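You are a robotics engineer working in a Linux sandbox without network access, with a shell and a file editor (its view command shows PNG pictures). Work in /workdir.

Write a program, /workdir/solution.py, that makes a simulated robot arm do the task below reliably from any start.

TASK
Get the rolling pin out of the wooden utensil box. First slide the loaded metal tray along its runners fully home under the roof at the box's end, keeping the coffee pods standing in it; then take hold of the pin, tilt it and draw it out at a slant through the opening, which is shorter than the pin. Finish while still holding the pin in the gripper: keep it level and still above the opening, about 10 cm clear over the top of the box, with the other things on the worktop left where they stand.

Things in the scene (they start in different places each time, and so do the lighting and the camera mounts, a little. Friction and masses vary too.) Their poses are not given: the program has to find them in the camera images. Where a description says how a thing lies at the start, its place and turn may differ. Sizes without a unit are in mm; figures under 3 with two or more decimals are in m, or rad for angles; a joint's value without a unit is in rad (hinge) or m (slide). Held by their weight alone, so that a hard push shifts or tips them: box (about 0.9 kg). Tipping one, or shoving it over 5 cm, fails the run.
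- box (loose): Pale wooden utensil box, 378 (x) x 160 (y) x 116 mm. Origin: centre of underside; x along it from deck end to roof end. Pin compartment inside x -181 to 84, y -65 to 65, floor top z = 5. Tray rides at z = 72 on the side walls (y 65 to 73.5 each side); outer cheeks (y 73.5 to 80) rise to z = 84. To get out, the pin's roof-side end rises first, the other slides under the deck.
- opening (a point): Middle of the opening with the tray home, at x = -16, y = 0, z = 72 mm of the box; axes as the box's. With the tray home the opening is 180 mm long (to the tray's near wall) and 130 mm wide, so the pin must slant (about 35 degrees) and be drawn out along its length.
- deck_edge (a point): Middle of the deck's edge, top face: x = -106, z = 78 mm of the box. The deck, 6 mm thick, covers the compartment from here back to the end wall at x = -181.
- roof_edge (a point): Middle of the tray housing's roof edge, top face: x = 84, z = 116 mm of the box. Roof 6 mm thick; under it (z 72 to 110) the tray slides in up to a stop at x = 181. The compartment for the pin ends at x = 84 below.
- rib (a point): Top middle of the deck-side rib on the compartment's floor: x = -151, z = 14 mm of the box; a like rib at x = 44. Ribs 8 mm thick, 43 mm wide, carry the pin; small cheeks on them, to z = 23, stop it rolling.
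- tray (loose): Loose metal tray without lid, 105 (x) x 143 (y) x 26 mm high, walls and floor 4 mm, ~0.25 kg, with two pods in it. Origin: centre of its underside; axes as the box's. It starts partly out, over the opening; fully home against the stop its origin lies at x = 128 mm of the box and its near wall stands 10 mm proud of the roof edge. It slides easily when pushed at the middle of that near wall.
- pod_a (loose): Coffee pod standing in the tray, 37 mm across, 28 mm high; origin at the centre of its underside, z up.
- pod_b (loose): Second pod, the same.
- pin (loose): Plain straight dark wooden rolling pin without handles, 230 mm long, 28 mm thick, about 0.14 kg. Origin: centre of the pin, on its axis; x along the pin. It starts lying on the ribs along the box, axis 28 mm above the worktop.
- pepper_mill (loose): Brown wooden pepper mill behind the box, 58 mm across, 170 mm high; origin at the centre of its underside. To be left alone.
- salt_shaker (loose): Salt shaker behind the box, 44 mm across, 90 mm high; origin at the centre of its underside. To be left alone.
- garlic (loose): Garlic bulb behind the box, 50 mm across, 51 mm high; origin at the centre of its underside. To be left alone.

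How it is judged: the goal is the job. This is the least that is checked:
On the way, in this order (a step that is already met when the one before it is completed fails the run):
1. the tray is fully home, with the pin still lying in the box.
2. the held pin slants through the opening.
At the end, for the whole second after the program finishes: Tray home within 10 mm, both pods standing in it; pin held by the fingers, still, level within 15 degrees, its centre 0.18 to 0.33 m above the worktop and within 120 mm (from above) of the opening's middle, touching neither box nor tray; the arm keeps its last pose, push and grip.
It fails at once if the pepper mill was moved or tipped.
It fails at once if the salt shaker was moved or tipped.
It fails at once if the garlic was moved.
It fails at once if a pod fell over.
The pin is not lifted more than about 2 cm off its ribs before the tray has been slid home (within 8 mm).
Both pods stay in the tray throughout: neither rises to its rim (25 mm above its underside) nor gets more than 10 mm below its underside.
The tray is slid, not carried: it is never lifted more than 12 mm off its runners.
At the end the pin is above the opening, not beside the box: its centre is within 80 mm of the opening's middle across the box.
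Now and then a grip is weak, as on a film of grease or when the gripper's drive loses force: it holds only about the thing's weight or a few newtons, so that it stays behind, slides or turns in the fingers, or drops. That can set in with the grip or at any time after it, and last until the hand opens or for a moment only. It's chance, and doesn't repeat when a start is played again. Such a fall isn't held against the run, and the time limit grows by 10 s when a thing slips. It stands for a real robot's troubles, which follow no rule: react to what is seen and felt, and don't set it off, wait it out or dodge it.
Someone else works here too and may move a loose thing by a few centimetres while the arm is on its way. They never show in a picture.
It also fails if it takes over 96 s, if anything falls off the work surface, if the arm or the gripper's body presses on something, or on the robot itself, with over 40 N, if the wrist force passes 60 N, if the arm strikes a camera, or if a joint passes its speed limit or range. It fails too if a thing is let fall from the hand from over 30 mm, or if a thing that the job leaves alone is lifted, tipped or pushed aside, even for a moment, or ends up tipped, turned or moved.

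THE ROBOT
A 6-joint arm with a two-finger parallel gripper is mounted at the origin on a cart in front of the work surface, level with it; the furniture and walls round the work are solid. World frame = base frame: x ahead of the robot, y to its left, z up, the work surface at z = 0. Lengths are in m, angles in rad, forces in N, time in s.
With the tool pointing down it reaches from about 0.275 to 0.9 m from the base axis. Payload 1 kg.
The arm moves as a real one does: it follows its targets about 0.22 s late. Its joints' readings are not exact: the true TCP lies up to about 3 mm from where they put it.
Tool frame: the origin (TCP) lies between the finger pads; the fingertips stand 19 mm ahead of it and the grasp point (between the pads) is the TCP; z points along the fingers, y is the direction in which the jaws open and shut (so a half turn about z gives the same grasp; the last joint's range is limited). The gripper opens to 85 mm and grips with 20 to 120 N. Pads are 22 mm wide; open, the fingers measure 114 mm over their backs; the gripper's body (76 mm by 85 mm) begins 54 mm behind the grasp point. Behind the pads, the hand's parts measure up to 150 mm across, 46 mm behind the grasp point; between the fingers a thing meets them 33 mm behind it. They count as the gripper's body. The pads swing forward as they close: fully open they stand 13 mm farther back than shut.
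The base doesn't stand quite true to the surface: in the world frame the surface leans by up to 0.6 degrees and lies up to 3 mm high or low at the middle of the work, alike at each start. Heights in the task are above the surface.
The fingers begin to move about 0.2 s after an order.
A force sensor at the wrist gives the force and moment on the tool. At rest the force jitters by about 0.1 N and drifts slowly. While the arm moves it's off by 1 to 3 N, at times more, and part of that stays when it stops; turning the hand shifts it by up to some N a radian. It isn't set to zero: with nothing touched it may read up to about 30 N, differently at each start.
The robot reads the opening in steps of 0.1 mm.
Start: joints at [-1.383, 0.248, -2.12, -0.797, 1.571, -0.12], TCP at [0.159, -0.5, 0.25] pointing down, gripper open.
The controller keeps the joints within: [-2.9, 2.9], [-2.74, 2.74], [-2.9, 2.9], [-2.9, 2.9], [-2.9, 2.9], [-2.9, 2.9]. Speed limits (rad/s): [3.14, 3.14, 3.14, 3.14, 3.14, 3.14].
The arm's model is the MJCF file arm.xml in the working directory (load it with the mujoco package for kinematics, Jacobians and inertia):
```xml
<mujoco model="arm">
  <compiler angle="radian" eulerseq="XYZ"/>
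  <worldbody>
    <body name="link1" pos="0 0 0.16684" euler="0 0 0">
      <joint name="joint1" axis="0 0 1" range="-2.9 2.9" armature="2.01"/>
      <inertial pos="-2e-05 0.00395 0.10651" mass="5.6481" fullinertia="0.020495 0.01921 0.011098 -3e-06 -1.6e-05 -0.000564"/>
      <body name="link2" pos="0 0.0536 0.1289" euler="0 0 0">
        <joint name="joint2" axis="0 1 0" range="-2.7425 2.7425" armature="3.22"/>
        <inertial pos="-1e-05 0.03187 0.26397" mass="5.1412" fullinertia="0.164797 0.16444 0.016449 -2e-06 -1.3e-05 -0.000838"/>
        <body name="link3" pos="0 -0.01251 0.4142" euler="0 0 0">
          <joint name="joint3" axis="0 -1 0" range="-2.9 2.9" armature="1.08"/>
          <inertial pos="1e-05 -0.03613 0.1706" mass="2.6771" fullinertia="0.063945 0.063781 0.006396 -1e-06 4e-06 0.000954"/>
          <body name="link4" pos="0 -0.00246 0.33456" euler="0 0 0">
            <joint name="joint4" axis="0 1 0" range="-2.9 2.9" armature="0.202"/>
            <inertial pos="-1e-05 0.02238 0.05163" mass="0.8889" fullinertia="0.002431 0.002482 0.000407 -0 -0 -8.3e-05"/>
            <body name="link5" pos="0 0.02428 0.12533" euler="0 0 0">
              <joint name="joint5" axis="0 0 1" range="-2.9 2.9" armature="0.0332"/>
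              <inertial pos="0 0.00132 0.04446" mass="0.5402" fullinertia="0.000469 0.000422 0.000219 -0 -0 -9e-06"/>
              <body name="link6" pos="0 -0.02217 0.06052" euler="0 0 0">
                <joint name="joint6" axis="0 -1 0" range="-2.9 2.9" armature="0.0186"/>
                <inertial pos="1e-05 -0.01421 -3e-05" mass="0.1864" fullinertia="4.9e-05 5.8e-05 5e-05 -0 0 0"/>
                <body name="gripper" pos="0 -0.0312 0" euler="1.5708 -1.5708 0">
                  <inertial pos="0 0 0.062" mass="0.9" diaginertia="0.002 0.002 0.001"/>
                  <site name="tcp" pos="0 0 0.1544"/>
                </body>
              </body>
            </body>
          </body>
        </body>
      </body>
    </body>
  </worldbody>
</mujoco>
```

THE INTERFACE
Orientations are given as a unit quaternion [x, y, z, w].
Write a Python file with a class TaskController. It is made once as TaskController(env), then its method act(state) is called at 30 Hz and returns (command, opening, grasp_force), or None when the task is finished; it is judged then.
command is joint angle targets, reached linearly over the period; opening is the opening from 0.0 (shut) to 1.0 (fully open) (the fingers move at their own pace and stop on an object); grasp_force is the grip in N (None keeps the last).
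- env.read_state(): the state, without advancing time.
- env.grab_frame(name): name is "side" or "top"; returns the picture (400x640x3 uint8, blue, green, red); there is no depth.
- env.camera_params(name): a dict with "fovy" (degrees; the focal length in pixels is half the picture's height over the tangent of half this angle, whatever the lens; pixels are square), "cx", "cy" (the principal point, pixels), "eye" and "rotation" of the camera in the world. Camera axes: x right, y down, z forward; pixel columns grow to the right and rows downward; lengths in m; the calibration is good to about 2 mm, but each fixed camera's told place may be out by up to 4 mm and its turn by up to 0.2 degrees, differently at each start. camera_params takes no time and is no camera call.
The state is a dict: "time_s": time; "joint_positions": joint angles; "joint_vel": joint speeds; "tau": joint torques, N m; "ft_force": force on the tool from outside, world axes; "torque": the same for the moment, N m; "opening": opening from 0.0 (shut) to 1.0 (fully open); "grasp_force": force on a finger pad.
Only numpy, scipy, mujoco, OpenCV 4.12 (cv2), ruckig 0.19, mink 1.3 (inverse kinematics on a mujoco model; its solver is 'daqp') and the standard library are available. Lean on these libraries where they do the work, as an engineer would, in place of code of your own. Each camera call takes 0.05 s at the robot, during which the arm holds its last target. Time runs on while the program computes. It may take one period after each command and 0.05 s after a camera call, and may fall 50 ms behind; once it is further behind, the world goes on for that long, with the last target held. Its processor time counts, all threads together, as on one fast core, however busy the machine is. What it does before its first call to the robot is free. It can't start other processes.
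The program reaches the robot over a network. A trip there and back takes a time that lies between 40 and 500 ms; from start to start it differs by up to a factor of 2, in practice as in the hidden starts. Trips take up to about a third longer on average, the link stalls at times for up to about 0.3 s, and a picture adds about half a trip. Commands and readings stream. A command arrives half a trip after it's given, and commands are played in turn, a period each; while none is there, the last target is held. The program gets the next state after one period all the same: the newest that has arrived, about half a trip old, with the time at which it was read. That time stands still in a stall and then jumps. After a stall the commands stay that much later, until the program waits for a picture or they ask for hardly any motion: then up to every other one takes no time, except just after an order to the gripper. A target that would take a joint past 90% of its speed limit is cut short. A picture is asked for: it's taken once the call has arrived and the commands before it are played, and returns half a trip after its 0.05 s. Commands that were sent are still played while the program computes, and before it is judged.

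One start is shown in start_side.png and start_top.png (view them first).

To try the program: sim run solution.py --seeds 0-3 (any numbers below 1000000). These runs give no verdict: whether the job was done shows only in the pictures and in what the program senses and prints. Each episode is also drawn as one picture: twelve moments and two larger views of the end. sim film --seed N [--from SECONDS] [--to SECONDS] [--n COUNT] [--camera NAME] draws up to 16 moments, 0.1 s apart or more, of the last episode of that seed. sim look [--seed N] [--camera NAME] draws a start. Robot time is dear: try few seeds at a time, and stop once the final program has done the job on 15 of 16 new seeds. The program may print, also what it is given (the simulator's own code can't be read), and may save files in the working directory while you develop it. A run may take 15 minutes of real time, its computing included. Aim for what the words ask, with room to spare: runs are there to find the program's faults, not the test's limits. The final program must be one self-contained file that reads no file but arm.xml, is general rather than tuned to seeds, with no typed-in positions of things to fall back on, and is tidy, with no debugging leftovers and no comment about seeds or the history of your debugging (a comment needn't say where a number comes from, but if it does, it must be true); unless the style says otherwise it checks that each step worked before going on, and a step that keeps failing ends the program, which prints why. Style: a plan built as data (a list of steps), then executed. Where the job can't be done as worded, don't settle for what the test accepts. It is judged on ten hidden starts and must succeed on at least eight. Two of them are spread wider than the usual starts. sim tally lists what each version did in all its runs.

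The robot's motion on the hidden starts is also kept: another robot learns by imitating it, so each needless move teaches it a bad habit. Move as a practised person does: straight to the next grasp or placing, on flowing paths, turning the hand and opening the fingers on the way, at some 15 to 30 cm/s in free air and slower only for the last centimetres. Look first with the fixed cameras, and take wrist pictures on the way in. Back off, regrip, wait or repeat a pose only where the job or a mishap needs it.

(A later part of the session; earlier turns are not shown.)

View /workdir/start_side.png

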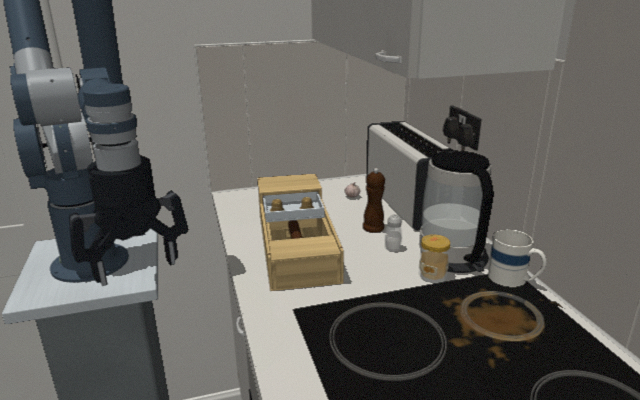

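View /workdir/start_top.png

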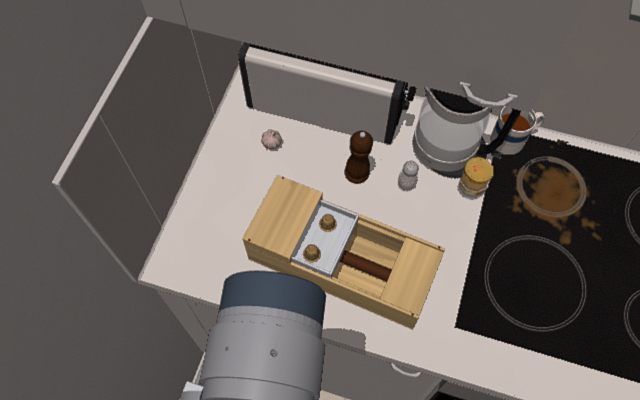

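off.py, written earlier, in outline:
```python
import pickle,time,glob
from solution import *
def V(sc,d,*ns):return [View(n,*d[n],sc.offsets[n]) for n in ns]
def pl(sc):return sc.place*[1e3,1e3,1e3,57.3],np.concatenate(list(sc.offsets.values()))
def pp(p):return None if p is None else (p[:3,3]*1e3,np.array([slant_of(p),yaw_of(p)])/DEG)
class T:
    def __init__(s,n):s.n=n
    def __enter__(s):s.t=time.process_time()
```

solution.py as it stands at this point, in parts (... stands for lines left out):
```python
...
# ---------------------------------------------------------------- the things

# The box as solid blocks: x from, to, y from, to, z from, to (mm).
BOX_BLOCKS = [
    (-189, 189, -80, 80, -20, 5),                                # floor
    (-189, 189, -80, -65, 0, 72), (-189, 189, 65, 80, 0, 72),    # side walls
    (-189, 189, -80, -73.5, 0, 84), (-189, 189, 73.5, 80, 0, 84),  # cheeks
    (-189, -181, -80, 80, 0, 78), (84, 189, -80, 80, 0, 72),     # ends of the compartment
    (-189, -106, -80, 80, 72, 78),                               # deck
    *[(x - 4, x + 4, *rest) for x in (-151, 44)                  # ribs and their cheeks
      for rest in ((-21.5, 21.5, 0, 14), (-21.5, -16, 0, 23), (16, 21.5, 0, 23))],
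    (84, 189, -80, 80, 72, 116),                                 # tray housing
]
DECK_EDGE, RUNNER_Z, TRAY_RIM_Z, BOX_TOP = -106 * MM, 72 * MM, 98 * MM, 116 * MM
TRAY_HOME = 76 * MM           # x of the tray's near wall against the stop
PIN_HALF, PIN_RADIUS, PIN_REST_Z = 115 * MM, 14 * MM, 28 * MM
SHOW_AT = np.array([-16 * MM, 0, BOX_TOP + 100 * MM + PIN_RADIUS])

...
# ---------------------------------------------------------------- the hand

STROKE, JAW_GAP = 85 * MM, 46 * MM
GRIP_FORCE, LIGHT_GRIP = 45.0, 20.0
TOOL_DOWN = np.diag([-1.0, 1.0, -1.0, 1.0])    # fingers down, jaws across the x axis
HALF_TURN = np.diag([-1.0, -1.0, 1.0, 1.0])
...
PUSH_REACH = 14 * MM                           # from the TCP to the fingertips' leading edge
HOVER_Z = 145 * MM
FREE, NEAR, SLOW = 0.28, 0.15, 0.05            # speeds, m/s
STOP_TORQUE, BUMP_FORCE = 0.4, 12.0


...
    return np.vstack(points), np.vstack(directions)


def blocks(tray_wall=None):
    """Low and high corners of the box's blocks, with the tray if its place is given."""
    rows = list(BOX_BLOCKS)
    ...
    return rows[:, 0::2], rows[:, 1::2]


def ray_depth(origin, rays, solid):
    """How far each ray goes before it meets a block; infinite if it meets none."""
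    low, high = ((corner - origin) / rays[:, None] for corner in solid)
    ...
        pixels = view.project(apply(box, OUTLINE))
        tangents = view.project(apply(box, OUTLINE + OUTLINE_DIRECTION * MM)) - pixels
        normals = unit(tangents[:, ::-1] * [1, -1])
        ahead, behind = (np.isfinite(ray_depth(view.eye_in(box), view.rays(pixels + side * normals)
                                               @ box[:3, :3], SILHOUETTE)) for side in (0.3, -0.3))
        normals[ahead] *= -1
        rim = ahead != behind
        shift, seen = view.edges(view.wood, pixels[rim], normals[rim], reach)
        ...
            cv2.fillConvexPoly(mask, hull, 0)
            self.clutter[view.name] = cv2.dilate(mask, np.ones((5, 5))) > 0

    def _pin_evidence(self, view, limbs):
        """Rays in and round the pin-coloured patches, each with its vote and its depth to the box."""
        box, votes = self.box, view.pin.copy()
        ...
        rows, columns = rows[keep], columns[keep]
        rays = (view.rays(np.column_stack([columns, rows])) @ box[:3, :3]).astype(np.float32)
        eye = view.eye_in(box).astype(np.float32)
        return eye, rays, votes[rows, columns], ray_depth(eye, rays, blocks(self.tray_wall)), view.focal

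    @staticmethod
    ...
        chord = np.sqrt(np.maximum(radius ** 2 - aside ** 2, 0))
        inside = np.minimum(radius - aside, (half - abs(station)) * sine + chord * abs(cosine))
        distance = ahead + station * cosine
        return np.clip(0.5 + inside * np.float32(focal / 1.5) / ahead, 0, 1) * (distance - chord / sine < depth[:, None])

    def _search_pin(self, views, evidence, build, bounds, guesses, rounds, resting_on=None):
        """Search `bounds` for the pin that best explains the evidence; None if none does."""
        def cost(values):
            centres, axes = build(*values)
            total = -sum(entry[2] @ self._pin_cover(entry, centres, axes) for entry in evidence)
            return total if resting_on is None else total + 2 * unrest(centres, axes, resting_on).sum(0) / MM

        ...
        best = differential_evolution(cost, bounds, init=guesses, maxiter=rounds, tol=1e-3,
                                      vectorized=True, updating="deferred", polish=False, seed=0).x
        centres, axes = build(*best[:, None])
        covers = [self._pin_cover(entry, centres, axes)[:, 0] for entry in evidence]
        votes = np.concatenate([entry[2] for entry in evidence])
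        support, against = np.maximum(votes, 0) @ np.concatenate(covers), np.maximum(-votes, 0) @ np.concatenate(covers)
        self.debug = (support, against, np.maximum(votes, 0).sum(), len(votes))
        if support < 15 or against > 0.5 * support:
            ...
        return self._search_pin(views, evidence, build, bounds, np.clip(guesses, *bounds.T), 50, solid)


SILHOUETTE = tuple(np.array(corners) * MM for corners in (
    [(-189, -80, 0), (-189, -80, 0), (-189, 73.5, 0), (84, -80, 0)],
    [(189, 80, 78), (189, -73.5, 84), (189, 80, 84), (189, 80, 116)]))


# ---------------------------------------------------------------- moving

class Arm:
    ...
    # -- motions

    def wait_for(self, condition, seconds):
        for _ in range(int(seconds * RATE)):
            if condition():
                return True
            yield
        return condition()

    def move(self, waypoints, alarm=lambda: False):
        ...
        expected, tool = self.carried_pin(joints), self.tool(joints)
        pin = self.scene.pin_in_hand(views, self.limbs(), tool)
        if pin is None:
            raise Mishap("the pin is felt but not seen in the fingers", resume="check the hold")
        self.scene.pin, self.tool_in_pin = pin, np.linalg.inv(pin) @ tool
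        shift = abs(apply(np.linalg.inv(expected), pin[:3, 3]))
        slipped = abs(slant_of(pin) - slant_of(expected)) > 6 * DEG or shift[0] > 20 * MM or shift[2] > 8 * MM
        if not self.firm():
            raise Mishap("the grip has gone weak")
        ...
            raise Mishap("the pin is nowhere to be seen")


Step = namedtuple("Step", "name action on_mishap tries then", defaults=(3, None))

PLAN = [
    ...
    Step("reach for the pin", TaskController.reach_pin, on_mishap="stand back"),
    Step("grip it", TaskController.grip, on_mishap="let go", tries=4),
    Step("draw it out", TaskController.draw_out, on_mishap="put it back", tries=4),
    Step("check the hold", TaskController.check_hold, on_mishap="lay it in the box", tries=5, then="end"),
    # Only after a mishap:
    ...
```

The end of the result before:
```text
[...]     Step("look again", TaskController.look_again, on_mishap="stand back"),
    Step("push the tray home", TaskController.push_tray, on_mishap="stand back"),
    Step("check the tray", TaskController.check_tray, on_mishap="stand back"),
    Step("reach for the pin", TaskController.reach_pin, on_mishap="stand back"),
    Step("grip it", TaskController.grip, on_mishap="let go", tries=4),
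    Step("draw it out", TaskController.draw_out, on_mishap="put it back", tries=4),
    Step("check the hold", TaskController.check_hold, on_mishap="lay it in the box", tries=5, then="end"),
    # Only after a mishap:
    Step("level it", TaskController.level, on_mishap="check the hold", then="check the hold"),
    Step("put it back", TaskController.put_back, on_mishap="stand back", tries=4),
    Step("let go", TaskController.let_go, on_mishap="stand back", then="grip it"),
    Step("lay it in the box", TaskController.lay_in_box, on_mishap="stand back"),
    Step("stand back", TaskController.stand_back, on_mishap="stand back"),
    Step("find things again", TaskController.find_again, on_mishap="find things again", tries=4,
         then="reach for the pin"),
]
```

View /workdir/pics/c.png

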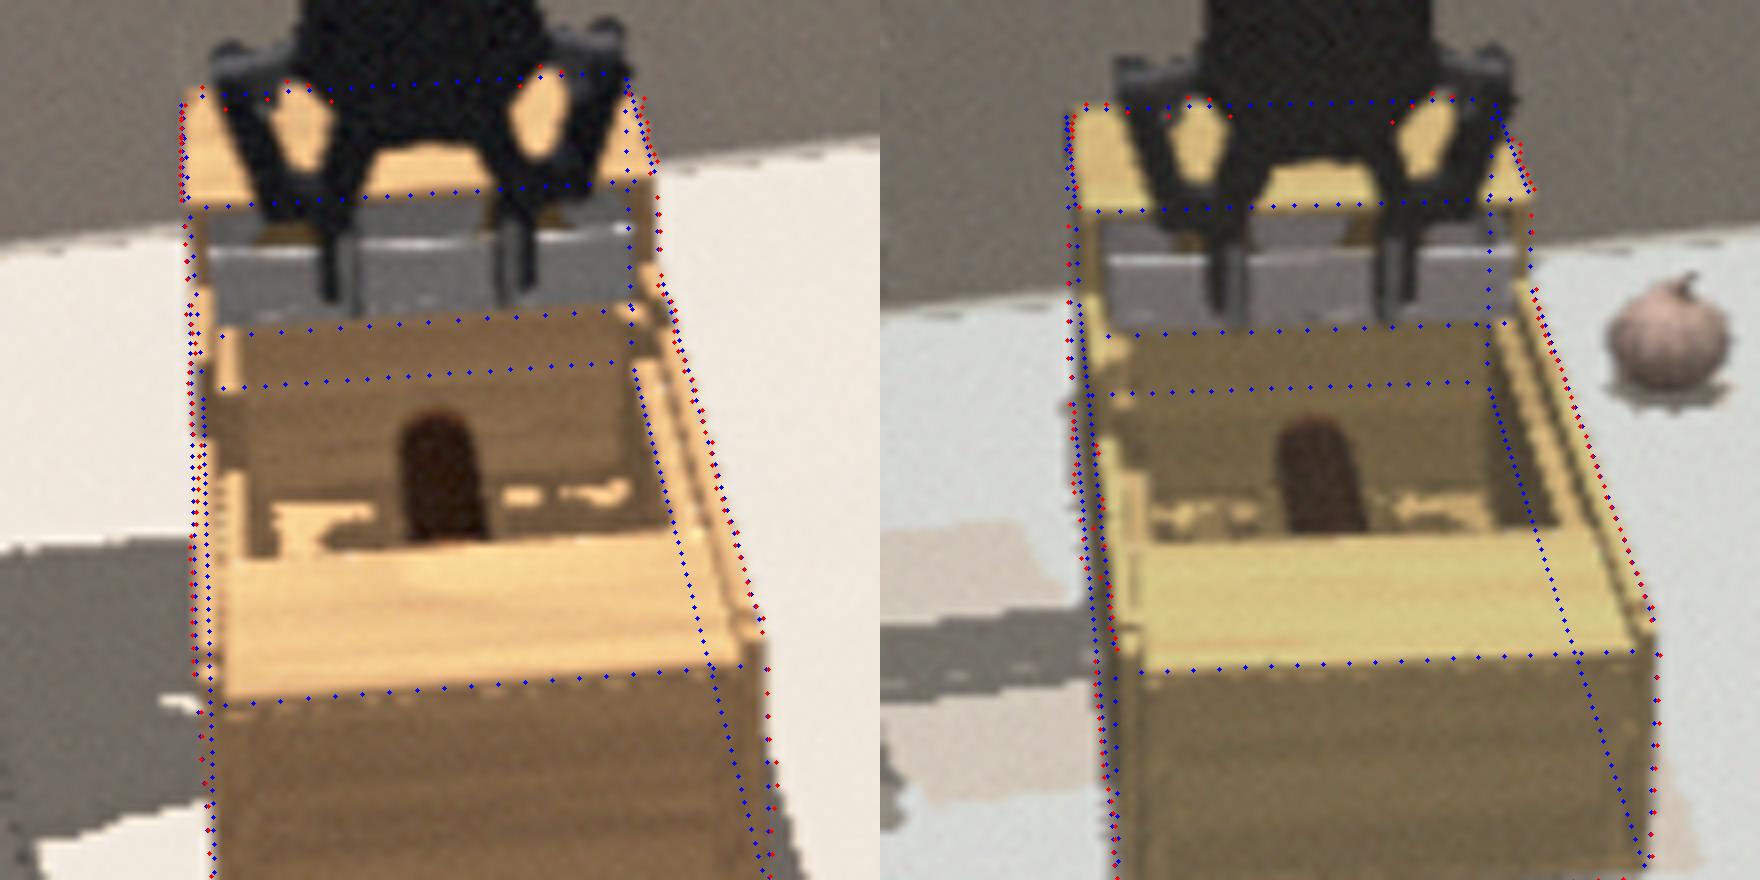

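```bash
cd /workdir; python3 - <<'E'
import re
s=open('solution.py').read()
s=re.sub(r" *self\.debug = .*\n","",s)
a=s.index("SILHOUETTE = tuple");b=s.index("# ---------------------------------------------------------------- moving")
s=s[:a]+s[b:]
a=s.index("BOX_BLOCKS = [");b=s.index("DECK_EDGE, RUNNER_Z")
s=s[:a]+'''BOX_BLOCKS = [
    (-189, 189, -80, 80, -20, 5),                                    # floor
    (-189, 189, -80, -65, 0, 72), (-189, 189, 65, 80, 0, 72),        # side walls
    (-189, 189, -80, -73.5, 0, 84), (-189, 189, 73.5, 80, 0, 84),    # cheeks
    (-189, -181, -80, 80, 0, 78), (-189, -106, -80, 80, 72, 78),     # end wall and deck
    (84, 189, -80, 80, 0, 116),                                      # tray housing
    *[(x - 4, x + 4, *rest) for x in (-151, 44)                      # ribs and their cheeks
      for rest in ((-21.5, 21.5, 0, 14), (-21.5, -16, 0, 23), (16, 21.5, 0, 23))],
]
# The fewer blocks that make its silhouette.
BOX_HULL = [(-189, 189, -80, 80, 0, 78), (-189, 189, -80, -73.5, 0, 84), (-189, 189, 73.5, 80, 0, 84),
            (84, 189, -80, 80, 0, 116)]
'''+s[b:]
a=s.index("def blocks(");b=s.index("def ray_depth")
s=s[:a]+'''def corners_of(rows):
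    """Low and high corners of blocks given in mm."""
    rows = np.array(rows, np.float32) * MM
    return rows[:, 0::2], rows[:, 1::2]


def blocks(tray_wall):
    """The box with the tray in it."""
    return corners_of(BOX_BLOCKS + [(tray_wall / MM, tray_wall / MM + 105, -71.5, 71.5, 72, 98)])


'''+s[b:]
s=s.replace('''        ahead, behind = (np.isfinite(ray_depth(view.eye_in(box), view.rays(pixels + side * normals)
                                               @ box[:3, :3], SILHOUETTE)) for side in (0.3, -0.3))
''','''        eye, hull = view.eye_in(box), corners_of(BOX_HULL)
        ahead, behind = (np.isfinite(ray_depth(eye, view.rays(pixels + side * normals) @ box[:3, :3], hull))
                         for side in (0.3, -0.3))
''')
s=s.replace("STOP_TORQUE, BUMP_FORCE = 0.4, 12.0","STOP_TORQUE = 0.4                              # N m at the wrist: more than the sliding tray gives\nBUMP_FORCE = 15.0                              # N: more than it takes to slide the box")
s=s.replace("shift[2] > 8 * MM","shift[2] > 10 * MM")
s=s.replace("GRIP_FORCE, LIGHT_GRIP = 45.0, 20.0","GRIP_FORCE, LIGHT_GRIP = 45.0, 20.0            # N")
s=s.replace('''        for _ in range(int(seconds * RATE)):
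            if condition():
                return True
            yield
        return condition()
''','''        for _ in range(int(seconds * RATE)):
            if condition():
                return
            yield
''')
s=s.replace('''Step = namedtuple(''','''# A step is followed by the next, or by `then`; if it fails, by `on_mishap`, until its `tries` are used up.
Step = namedtuple(''')
s=s.replace('''        return np.clip(0.5 + inside * np.float32(focal / 1.5) / ahead, 0, 1) * (distance - chord / sine < depth[:, None])''','''        in_sight = distance - chord / sine < depth[:, None]
        return np.clip(0.5 + inside * np.float32(focal / 1.5) / ahead, 0, 1) * in_sight''')
s=s.replace('''        covers = [self._pin_cover(entry, centres, axes)[:, 0] for entry in evidence]''','''        cover = np.concatenate([self._pin_cover(entry, centres, axes)[:, 0] for entry in evidence])''')
s=s.replace("np.maximum(votes, 0) @ np.concatenate(covers), np.maximum(-votes, 0) @ np.concatenate(covers)","np.maximum(votes, 0) @ cover, np.maximum(-votes, 0) @ cover")
s=s.replace("return eye, rays, votes[rows, columns], ray_depth(eye, rays, blocks(self.tray_wall)), view.focal","return Evidence(eye, rays, votes[rows, columns], ray_depth(eye, rays, blocks(self.tray_wall)), view.focal)")
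s=s.replace("entry[2] @ self._pin_cover","entry.votes @ self._pin_cover").replace("[entry[2] for entry in evidence]","[entry.votes for entry in evidence]")
s=s.replace("in the pictures\n\n\ndef sample","in the pictures\nEvidence = namedtuple(\"Evidence\", \"eye rays votes depth focal\")\n\n\ndef sample")
s=s.replace("    def _pin_evidence","    def _pin_evidence")
open('solution.py','w').write(s)
E
awk 'length>120{print FILENAME": "FNR}' solution.py; sed -n 312,660p solution.py
python3 - <<'E'
from off import *
import glob
for f in sorted(glob.glob('data/r*.pkl')):
    S,log=pickle.load(open(f,'rb'));L=[];
    for st,r,step,place in log:
        if step=='draw it out' or (L and step=='check the hold'):L.append((st,place))
        elif L:break
    B=pose(L[0][1][:3],yaw=L[0][1][3]);T=np.array([np.linalg.inv(B)@arm.tool(s['joint_positions']) for s,_ in L]);k=T[:,2,3]>.038
    if k.sum()<40:continue
    tq=np.array([s['torque']@B[:3,:3] for s,_ in L])[k];A=np.c_[T[k,0,2],np.ones(k.sum())];res=tq-A@np.linalg.lstsq(A,tq,rcond=None)[0]
    print(f,abs(res).max(0)*100)
E
```

```text
        ahead, behind = (np.isfinite(ray_depth(eye, view.rays(pixels + side * normals) @ box[:3, :3], hull))
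                         for side in (0.3, -0.3))
        normals[ahead] *= -1
        rim = ahead != behind
        shift, seen = view.edges(view.wood, pixels[rim], normals[rim], reach)
        found = pixels[rim] + (shift[:, None] + GLOW) * normals[rim]
        return OUTLINE[rim][seen], found[seen], normals[rim][seen], rim.sum()

    def _fit(self, views, place, calibrate=False, side_column=None):
        """Fit the box's silhouette. With `calibrate`, its height and the cameras' offsets are fitted too.

        Returns the place, the offsets, and the share of the silhouette that lies on an edge.
        """
        told = [view.offset for view in views]
        start = np.concatenate([place, *told])
        free = np.arange(len(start)) if calibrate else np.array([0, 1, 3])
        scale = np.array([2 * MM, 2 * MM, 2 * MM, 0.01] + [1.0] * (len(start) - 4))

        def unpack(values):
            full = start.copy()
            full[free] = values
            for view, offset in zip(views, full[4:].reshape(-1, 2)):
                view.offset = offset
            return full

        def errors(full):
            box = pose(full[:3], yaw=full[3])
            return np.concatenate([((view.project(apply(box, points)) - found) * normals).sum(1)
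                                   for view, (points, found, normals, _) in zip(views, seen)])

        def residuals(values):
            full = unpack(values)
            error = errors(full)
            priors = [*full[4:] / 1.5, full[2] / (2 * MM), *(full - start)[:4] / scale[:4] / 100]
            if side_column is not None:
                priors.append((full[6] - side_column) / 0.3)
            return np.append(error / (1 + (error / 0.7) ** 2) ** 0.35, priors)

        values = start[free]
        for reach in (6, 3, 2):
            full = unpack(values)
            seen = [self._silhouette(view, full[:4], reach) for view in views]
            values = least_squares(residuals, values, x_scale=scale[free], ftol=1e-4, max_nfev=15).x
        full = unpack(values)
        match = (abs(errors(full)) < 1).sum() / sum(entry[3] for entry in seen)
        for view, offset in zip(views, told):
            view.offset = offset
        return full[:4], full[4:].reshape(-1, 2), match

    def find_tray(self, views):
        """Find the tray's near wall as the line across the box where wood gives way to metal."""
        box, places = self.box, np.arange(-100, 88) * MM
        across = np.linspace(-55, 55, 23) * MM
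        lines, contrast = [], 0
        for view in views:
            line = np.zeros((len(places), len(across), 3))
            line[..., 0], line[..., 1] = places[:, None], across
            line[..., 2] = np.where(view.eye_in(box)[0] < places, RUNNER_Z, TRAY_RIM_Z)[:, None]
            pixels = view.project(apply(box, line))
            step = pixels[-1, 11] - pixels[-2, 11]
            normal = unit((pixels[-1, -1] - pixels[-1, 0])[::-1] * [1, -1])
            normal *= np.sign(normal @ step)
            fall = sum(sample(view.wood, pixels - d * normal) - sample(view.wood, pixels + d * normal)
                       for d in (1, 2.5))
            contrast = contrast + fall.mean(1) / 2 / len(views)
            lines.append((view, pixels, normal, normal @ step / MM))
        best = contrast.argmax()
        estimates = []
        for view, pixels, normal, pixels_per_metre in lines:
            shift, seen = view.edges(view.wood, pixels[best], np.tile(normal, (len(across), 1)), 2)
            estimates.extend(places[best] + shift[seen] / pixels_per_metre)
        if contrast[best] < 0.2 or len(estimates) < 6:
            raise Mishap("the tray was not found in the pictures")
        self.tray_wall = np.median(estimates)

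    def note_clutter(self, views):
        """While the pin is in the box, whatever has its colour outside the box is something else."""
        for view in views:
            mask = (cv2.blur(view.pin, (3, 3)) > 0).astype(np.uint8)
            hull = cv2.convexHull(view.project(apply(self.box, OUTLINE)).astype(np.int32))
            cv2.fillConvexPoly(mask, hull, 0)
            self.clutter[view.name] = cv2.dilate(mask, np.ones((5, 5))) > 0

    def _pin_evidence(self, view, limbs):
        """Rays in and round the pin-coloured patches, each with its vote and its depth to the box."""
        box, votes = self.box, view.pin.copy()
        arm = np.zeros(votes.shape, np.uint8)
        for start, end, radius in limbs:
            ends = view.project(np.array([start, end])).astype(int).tolist()
            nearest = min((start - view.eye) @ view.axes[:, 2], (end - view.eye) @ view.axes[:, 2])
            cv2.line(arm, *ends, 1, int(2 * radius * view.focal / nearest))
        votes[(arm > 0) & (votes < 0) & (view.wood < 0.5)] *= 0.05
        votes[self.clutter[view.name]] = 0
        region = np.zeros_like(arm)
        reach = np.array(list(product((-0.36, 0.33), (-0.25, 0.25), (0, 0.36))))
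        cv2.fillConvexPoly(region, cv2.convexHull(view.project(apply(box, reach)).astype(np.int32)), 1)
        patches = cv2.morphologyEx((votes > 0.3).astype(np.uint8) & region, cv2.MORPH_OPEN, np.ones((4, 4)))
        rows, columns = np.nonzero(cv2.dilate(patches, np.ones((15, 15))))
        keep = (rows + columns) % 2 == 0
        rows, columns = rows[keep], columns[keep]
        rays = (view.rays(np.column_stack([columns, rows])) @ box[:3, :3]).astype(np.float32)
        eye = view.eye_in(box).astype(np.float32)
        return Evidence(eye, rays, votes[rows, columns], ray_depth(eye, rays, blocks(self.tray_wall)), view.focal)

    @staticmethod
    def _pin_cover(evidence, centres, axes):
        """How much of each ray's pixel each candidate pin would cover (rays by candidates)."""
        eye, rays, _, depth, focal = evidence
        radius, half = PIN_RADIUS - MM, PIN_HALF - 2 * MM    # its blurred rim and rounded ends show less
        centres, axes = (centres - eye).astype(np.float32), axes.astype(np.float32)
        cosine, ahead = rays @ axes.T, rays @ centres.T
        sine = np.sqrt(np.maximum(1 - cosine ** 2, 1e-4))
        aside = abs(rays @ np.cross(axes, centres).T) / sine
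        station = (cosine * ahead - (axes * centres).sum(1)) / sine ** 2
        chord = np.sqrt(np.maximum(radius ** 2 - aside ** 2, 0))
        inside = np.minimum(radius - aside, (half - abs(station)) * sine + chord * abs(cosine))
        distance = ahead + station * cosine
        in_sight = distance - chord / sine < depth[:, None]
        return np.clip(0.5 + inside * np.float32(focal / 1.5) / ahead, 0, 1) * in_sight

    def _search_pin(self, views, evidence, build, bounds, guesses, rounds, resting_on=None):
        """Search `bounds` for the pin that best explains the evidence; None if none does."""
        def cost(values):
            centres, axes = build(*values)
            total = -sum(entry.votes @ self._pin_cover(entry, centres, axes) for entry in evidence)
            return total if resting_on is None else total + 2 * unrest(centres, axes, resting_on).sum(0) / MM

        guesses = guesses[cost(guesses.T).argsort()[:40]]
        best = differential_evolution(cost, bounds, init=guesses, maxiter=rounds, tol=1e-3,
                                      vectorized=True, updating="deferred", polish=False, seed=0).x
        centres, axes = build(*best[:, None])
        cover = np.concatenate([self._pin_cover(entry, centres, axes)[:, 0] for entry in evidence])
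        votes = np.concatenate([entry.votes for entry in evidence])
        support, against = np.maximum(votes, 0) @ cover, np.maximum(-votes, 0) @ cover
        if support < 15 or against > 0.5 * support:
            return None
        axis = axes[0] * np.copysign(1, axes[0, 0])
        pin = pose(centres[0], np.arcsin(axis[2]), np.arctan2(axis[1], axis[0]))
        return self._refine_pin(views, pin, np.array([8 * MM, 5 * MM, 5 * MM, 3 * DEG, 3 * DEG]), resting_on)[0]

    def _pin_edges(self, view, pin, reach):
        """Points on the pin's visible silhouette (in its own frame) and the edges seen near them."""
        world_pin = self.box @ pin
        ends = view.project(apply(world_pin, PIN_ENDS))
        bearing = np.arctan2(*(ends[1] - ends[0])[::-1])
        bearings = bearing + np.arange(-90, 270, 10) * DEG
        normals = np.column_stack([np.cos(bearings), np.sin(bearings)])
        points = PIN_RIMS[(normals @ view.project(apply(world_pin, PIN_RIMS)).T).argmax(1)]
        stations = np.linspace(-0.9, 0.9, 20)[:, None] * PIN_ENDS[1]
        points = np.vstack([points, points[0] * (0, 1, 1) + stations, points[18] * (0, 1, 1) + stations])
        normals = np.vstack([normals, np.repeat(normals[[0, 18]], len(stations), axis=0)])
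        eye = view.eye_in(self.box)
        sight = apply(pin, points) - eye
        visible = ray_depth(eye, unit(sight), blocks(self.tray_wall)) > np.linalg.norm(sight, axis=1) - 8 * MM
        pixels = view.project(apply(world_pin, points))
        shift, seen = view.edges(view.dark, pixels, normals, reach)
        found = pixels + (shift[:, None] + GLOW) * normals
        seen &= visible & (sample(view.pin, (found - 3 * normals)[None])[0] > -0.6)
        return points[seen], found[seen], normals[seen]

    def _refine_pin(self, views, pin, freedom, resting_on=None):
        """Move the pin onto the edges seen; `freedom` is how far x, y, z, slant and yaw may be out."""
        start = np.array([*pin[:3, 3], slant_of(pin), yaw_of(pin)])

        def placed(change):
            values = start + change * freedom
            return pose(values[:3], *values[3:])

        def residuals(change):
            trial = placed(change)
            error = np.concatenate([((view.project(apply(box @ trial, points)) - found) * normals).sum(1)
                                    for view, (points, found, normals) in zip(views, seen)])
            rest = [] if resting_on is None else unrest(trial[None, :3, 3], trial[None, :3, 0], resting_on)[:, 0] / MM
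            return np.concatenate([error / (1 + (error / 0.7) ** 2) ** 0.35, change, rest])

        box, change = self.box, np.zeros(5)
        for reach in (4, 2):
            seen = [self._pin_edges(view, placed(change), reach) for view in views]
            change = least_squares(residuals, change, ftol=1e-3, max_nfev=12).x
        return placed(change), sum(len(entry[0]) for entry in seen)

    def pin_on_ribs(self, views):
        """The pin on its ribs, where only its place along and across the box is open; None if it is not there."""
        middle = pose((-48 * MM, 0, PIN_REST_Z))
        pin, edges = self._refine_pin(views, middle, np.array([20 * MM, 5 * MM, 0, 0, 0.3 * DEG]))
        return pin if edges >= 14 and np.all(abs(pin - middle)[:2, 3] < (22 * MM, 8 * MM)) else None

    def pin_in_hand(self, views, limbs, tool):
        """The pin between the pads, where it may have slid and turned."""
        def build(slide, sink, aside, turn):
            axes = np.outer(np.cos(turn), tool[:3, 0]) + np.outer(np.sin(turn), tool[:3, 2])
            held_at = tool[:3, 3] + np.outer(sink, tool[:3, 2]) + np.outer(aside, tool[:3, 1])
            return held_at + slide[:, None] * axes, axes

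        evidence = [self._pin_evidence(view, limbs) for view in views]
        bounds = [(-PIN_HALF, PIN_HALF), (-20 * MM, 22 * MM), (-4 * MM, 4 * MM), (-90 * DEG, 90 * DEG)]
        guesses = np.array(list(product(np.arange(-100, 101, 25) * MM, (-6 * MM, 0, 10 * MM), [0],
                                        np.arange(-80, 81, 10) * DEG)))
        guesses[:, 2] = np.resize([-2 * MM, 2 * MM], len(guesses))
        return self._search_pin(views, evidence, build, bounds, guesses, 12)

    def pin_anywhere(self, views, limbs):
        """The pin at rest in, on or beside the box."""
        def build(x, y, z, slant, yaw):
            axes = np.column_stack([np.cos(slant) * np.cos(yaw), np.cos(slant) * np.sin(yaw), np.sin(slant)])
            return np.column_stack([x, y, z]), axes

        solid = blocks(self.tray_wall)
        evidence = [self._pin_evidence(view, limbs) for view in views]
        eye, rays, votes = evidence[0][:3]
        rays = rays[votes > 0.5]
        if len(rays) < 15:
            return None
        random, count = np.random.default_rng(0), 600
        pairs = rays[random.integers(len(rays), size=(2, count))]
        heights = random.uniform(PIN_RADIUS, 0.13, count) + random.normal(0, 0.012, (2, count))
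        heights[:, ::3] = random.uniform(PIN_RADIUS, PIN_REST_Z + 4 * MM, count // 3)
        first, second = eye + pairs * ((heights - eye[2]) / pairs[..., 2])[..., None]
        axes = unit(second - first + 1e-6)
        axes *= np.sign(axes[:, :1])
        centres = (first + second) / 2 + axes * random.uniform(-0.06, 0.06, (count, 1))
        guesses = np.column_stack([centres, np.arcsin(axes[:, 2]), np.arctan2(axes[:, 1], axes[:, 0])])
        bounds = np.array([(-0.4, 0.4), (-0.3, 0.3), (0.01, 0.15), (-65 * DEG, 65 * DEG), (-2, 2)])
        return self._search_pin(views, evidence, build, bounds, np.clip(guesses, *bounds.T), 50, solid)


# ---------------------------------------------------------------- moving

class Arm:
    """Kinematics, and the joint targets last sent."""

    def __init__(self):
        self.model = mujoco.MjModel.from_xml_path("arm.xml")
        self.data = mujoco.MjData(self.model)
        self.configuration = mink.Configuration(self.model)
        self.limits = [mink.ConfigurationLimit(self.model)]
        self.task = mink.FrameTask("tcp", "site", position_cost=1.0, orientation_cost=0.3)
        self.target = None

    def tool(self, joints):
        """The tool's pose in the world."""
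        self.data.qpos[:] = joints
        mujoco.mj_kinematics(self.model, self.data)
        matrix = pose(self.data.site_xpos[0])
        matrix[:3, :3] = self.data.site_xmat[0].reshape(3, 3)
        return matrix

    def limbs(self, joints):
        """Generous capsules (start, end, radius) round the arm and hand, in the world."""
        tool = self.tool(joints)
        shoulder, elbow, wrist, swivel, flange = self.data.xpos[2:7].copy()
        elbow_axis = self.data.xaxis[2] * 0.07
        palm = apply(tool, np.array([[0, 0, -0.08], [0, 0.05, -0.07], [0, -0.05, -0.07],
                                     [0, 0.02, 0.01], [0, -0.02, 0.01]]))
        return [(shoulder, elbow - elbow_axis, 0.07), (elbow - elbow_axis, elbow + elbow_axis, 0.075),
                (elbow + elbow_axis / 2, wrist, 0.055), (wrist, swivel, 0.05), (swivel, flange, 0.04),
                (flange, palm[0], 0.045), (palm[1], palm[3], 0.022), (palm[2], palm[4], 0.022)]

    def aim(self, world_tool):
        self.configuration.update(self.target)
        self.task.set_target(mink.SE3.from_matrix(world_tool))
        for _ in range(2):
            velocity = mink.solve_ik(self.configuration, [self.task], 1.0, "daqp", 1e-6, limits=self.limits)
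            self.configuration.integrate_inplace(velocity, 1.0)
        self.target = self.configuration.q.copy()


def flowing_path(start, waypoints):
    """One pose per period through (pose, speed) waypoints, from rest to rest, corners rounded."""
    poses = np.array([start] + [waypoint for waypoint, _ in waypoints])
    speeds = np.array([speed for _, speed in waypoints])
    turns = Rotation.from_matrix(poses[:, :3, :3])
    lengths = np.maximum(np.linalg.norm(np.diff(poses[:, :3, 3], axis=0), axis=1),
                         (turns[:-1].inv() * turns[1:]).magnitude() * 0.16)
    times = np.append(0, np.cumsum(lengths / speeds + 1e-3))
    window = np.hanning(15)
    ticks = np.clip(np.arange(-5, times[-1] * RATE + 7) / RATE, 0, times[-1])
    quaternions = Slerp(times, turns)(ticks).as_quat()
    quaternions *= np.sign(quaternions @ quaternions[len(ticks) // 2])[:, None]
    positions = np.column_stack([np.interp(ticks, times, axis) for axis in poses[:, :3, 3].T])
    smooth = convolve1d(np.hstack([positions, quaternions]), window / window.sum(), axis=0, mode="nearest")
    path = np.tile(np.eye(4), (len(ticks), 1, 1))
    path[:, :3, 3], path[:, :3, :3] = smooth[:, :3], Rotation.from_quat(smooth[:, 3:]).as_matrix()
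    return path


def choose_grasp(pin, solid):
    """The hand's pose on the pin: square on its middle, or as near to that as the box allows."""
    level = np.clip(slant_of(pin), -35 * DEG, 35 * DEG) - slant_of(pin)
    options = sorted(product((0, -15, 15, -30, 30), (0, -10, 10, -20, 20, -30, 30), (0, -15, 15), (2, 6, 10)),
                     key=lambda option: np.abs(option) @ (0.6, 0.5, 0.5, 2))
    run_in = np.vstack([HAND_OUTLINE - (0, 0, back * MM) for back in (0, 15, 30, 50)])
    best, best_room = None, -np.inf
    for shift, roll, lean, height in options:
        grasp = (pin @ pose((shift * MM, 0, 0), level + lean * DEG) @ pose(roll=roll * DEG)
                 @ pose((0, 0, height * MM)) @ TOOL_DOWN)
        room = clearance(apply(grasp, run_in), solid).min()
        if room > best_room + 0.5 * MM:
            best, best_room = grasp, room
        if room >= 4 * MM:
            break
    return best if best_room > 0 else None


def way_out(pin):
    """Waypoints (pose of the pin, speed) from where the pin lies to its place above the opening."""
    slant, yaw = slant_of(pin), yaw_of(pin)
    deck_end, roof_end = apply(pin, PIN_ENDS)

    def in_box(end):
        return -0.185 < end[0] < 0.09 and abs(end[1]) < 0.07 and end[2] < RUNNER_Z

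    def raised(by, drawn=0.0):
        return pose((0, 0, by)) @ pin @ pose((drawn, 0, 0))

    if in_box(deck_end) and deck_end[0] < DECK_EDGE + 20 * MM:
        waypoints = [(raised(max(36 * MM - deck_end[2], 5 * MM)), SLOW)]
        for x, z, degrees, speed in WAY_OUT:
            if slant < 5 * DEG or (degrees * DEG > slant + DEG and x * MM > deck_end[0]) or z > 50:
                end = (x * MM, deck_end[1] + (x * MM - deck_end[0]) * np.tan(yaw), z * MM)
                waypoints.append((pose(end, max(degrees * DEG, slant), yaw) @ pose((PIN_HALF, 0, 0)), speed))
    elif in_box(roof_end):
        waypoints = [(raised(6 * MM), SLOW), (raised(15 * MM, -35 * MM), NEAR / 2),
                     (raised(0.19 - pin[2, 3], -35 * MM), NEAR)]
    else:
        waypoints = [(raised(10 * MM), SLOW), (raised(max(0.21 - pin[2, 3], 20 * MM)), NEAR)]
    return waypoints + [(pose(SHOW_AT), 0.2)]


# ---------------------------------------------------------------- the job

class TaskController:
    """Runs PLAN. Each step is a generator that yields once per period and raises Mishap if it fails."""

    def __init__(self, env):
        self.env = env
        self.arm = Arm()
        self.scene = Scene()
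        self.state = env.read_state()
        self.arm.target = np.array(self.state["joint_positions"])
        self.gap, self.force = STROKE, GRIP_FORCE
        self.tool_in_pin = None
        self.corrected = False    # whether the pin has been levelled once already in this grip
        self.trail = []           # the joint targets of the last move
        self.job = self.execute(PLAN)

    def act(self, state):
        self.state = state
        if next(self.job, "finished") == "finished":
data/r08781.pkl [4.6 6.8 2.4]
data/r19569.pkl [1.9 9.7 1.8]
data/r32225.pkl [ 2.9 17.2  1.5]
data/r35290.pkl [ 2.8 20.8  2.1]
data/r35909.pkl [ 3.6 19.   1.6]
data/r36032.pkl [2.9 6.2 1.9]
data/r38739.pkl [3.5 9.8 3.4]
data/r44808.pkl [ 4.1 13.   3.3]
data/r49140.pkl [2.1 8.8 1.6]
data/r51933.pkl [ 2.8 10.2  2.1]
data/r54041.pkl [2.9 7.7 2. ]
data/r55416.pkl [2.4 7.  2.1]
data/r57581.pkl [3.6 9.6 2.8]
data/r64950.pkl [3.9 8.3 2.7]
```

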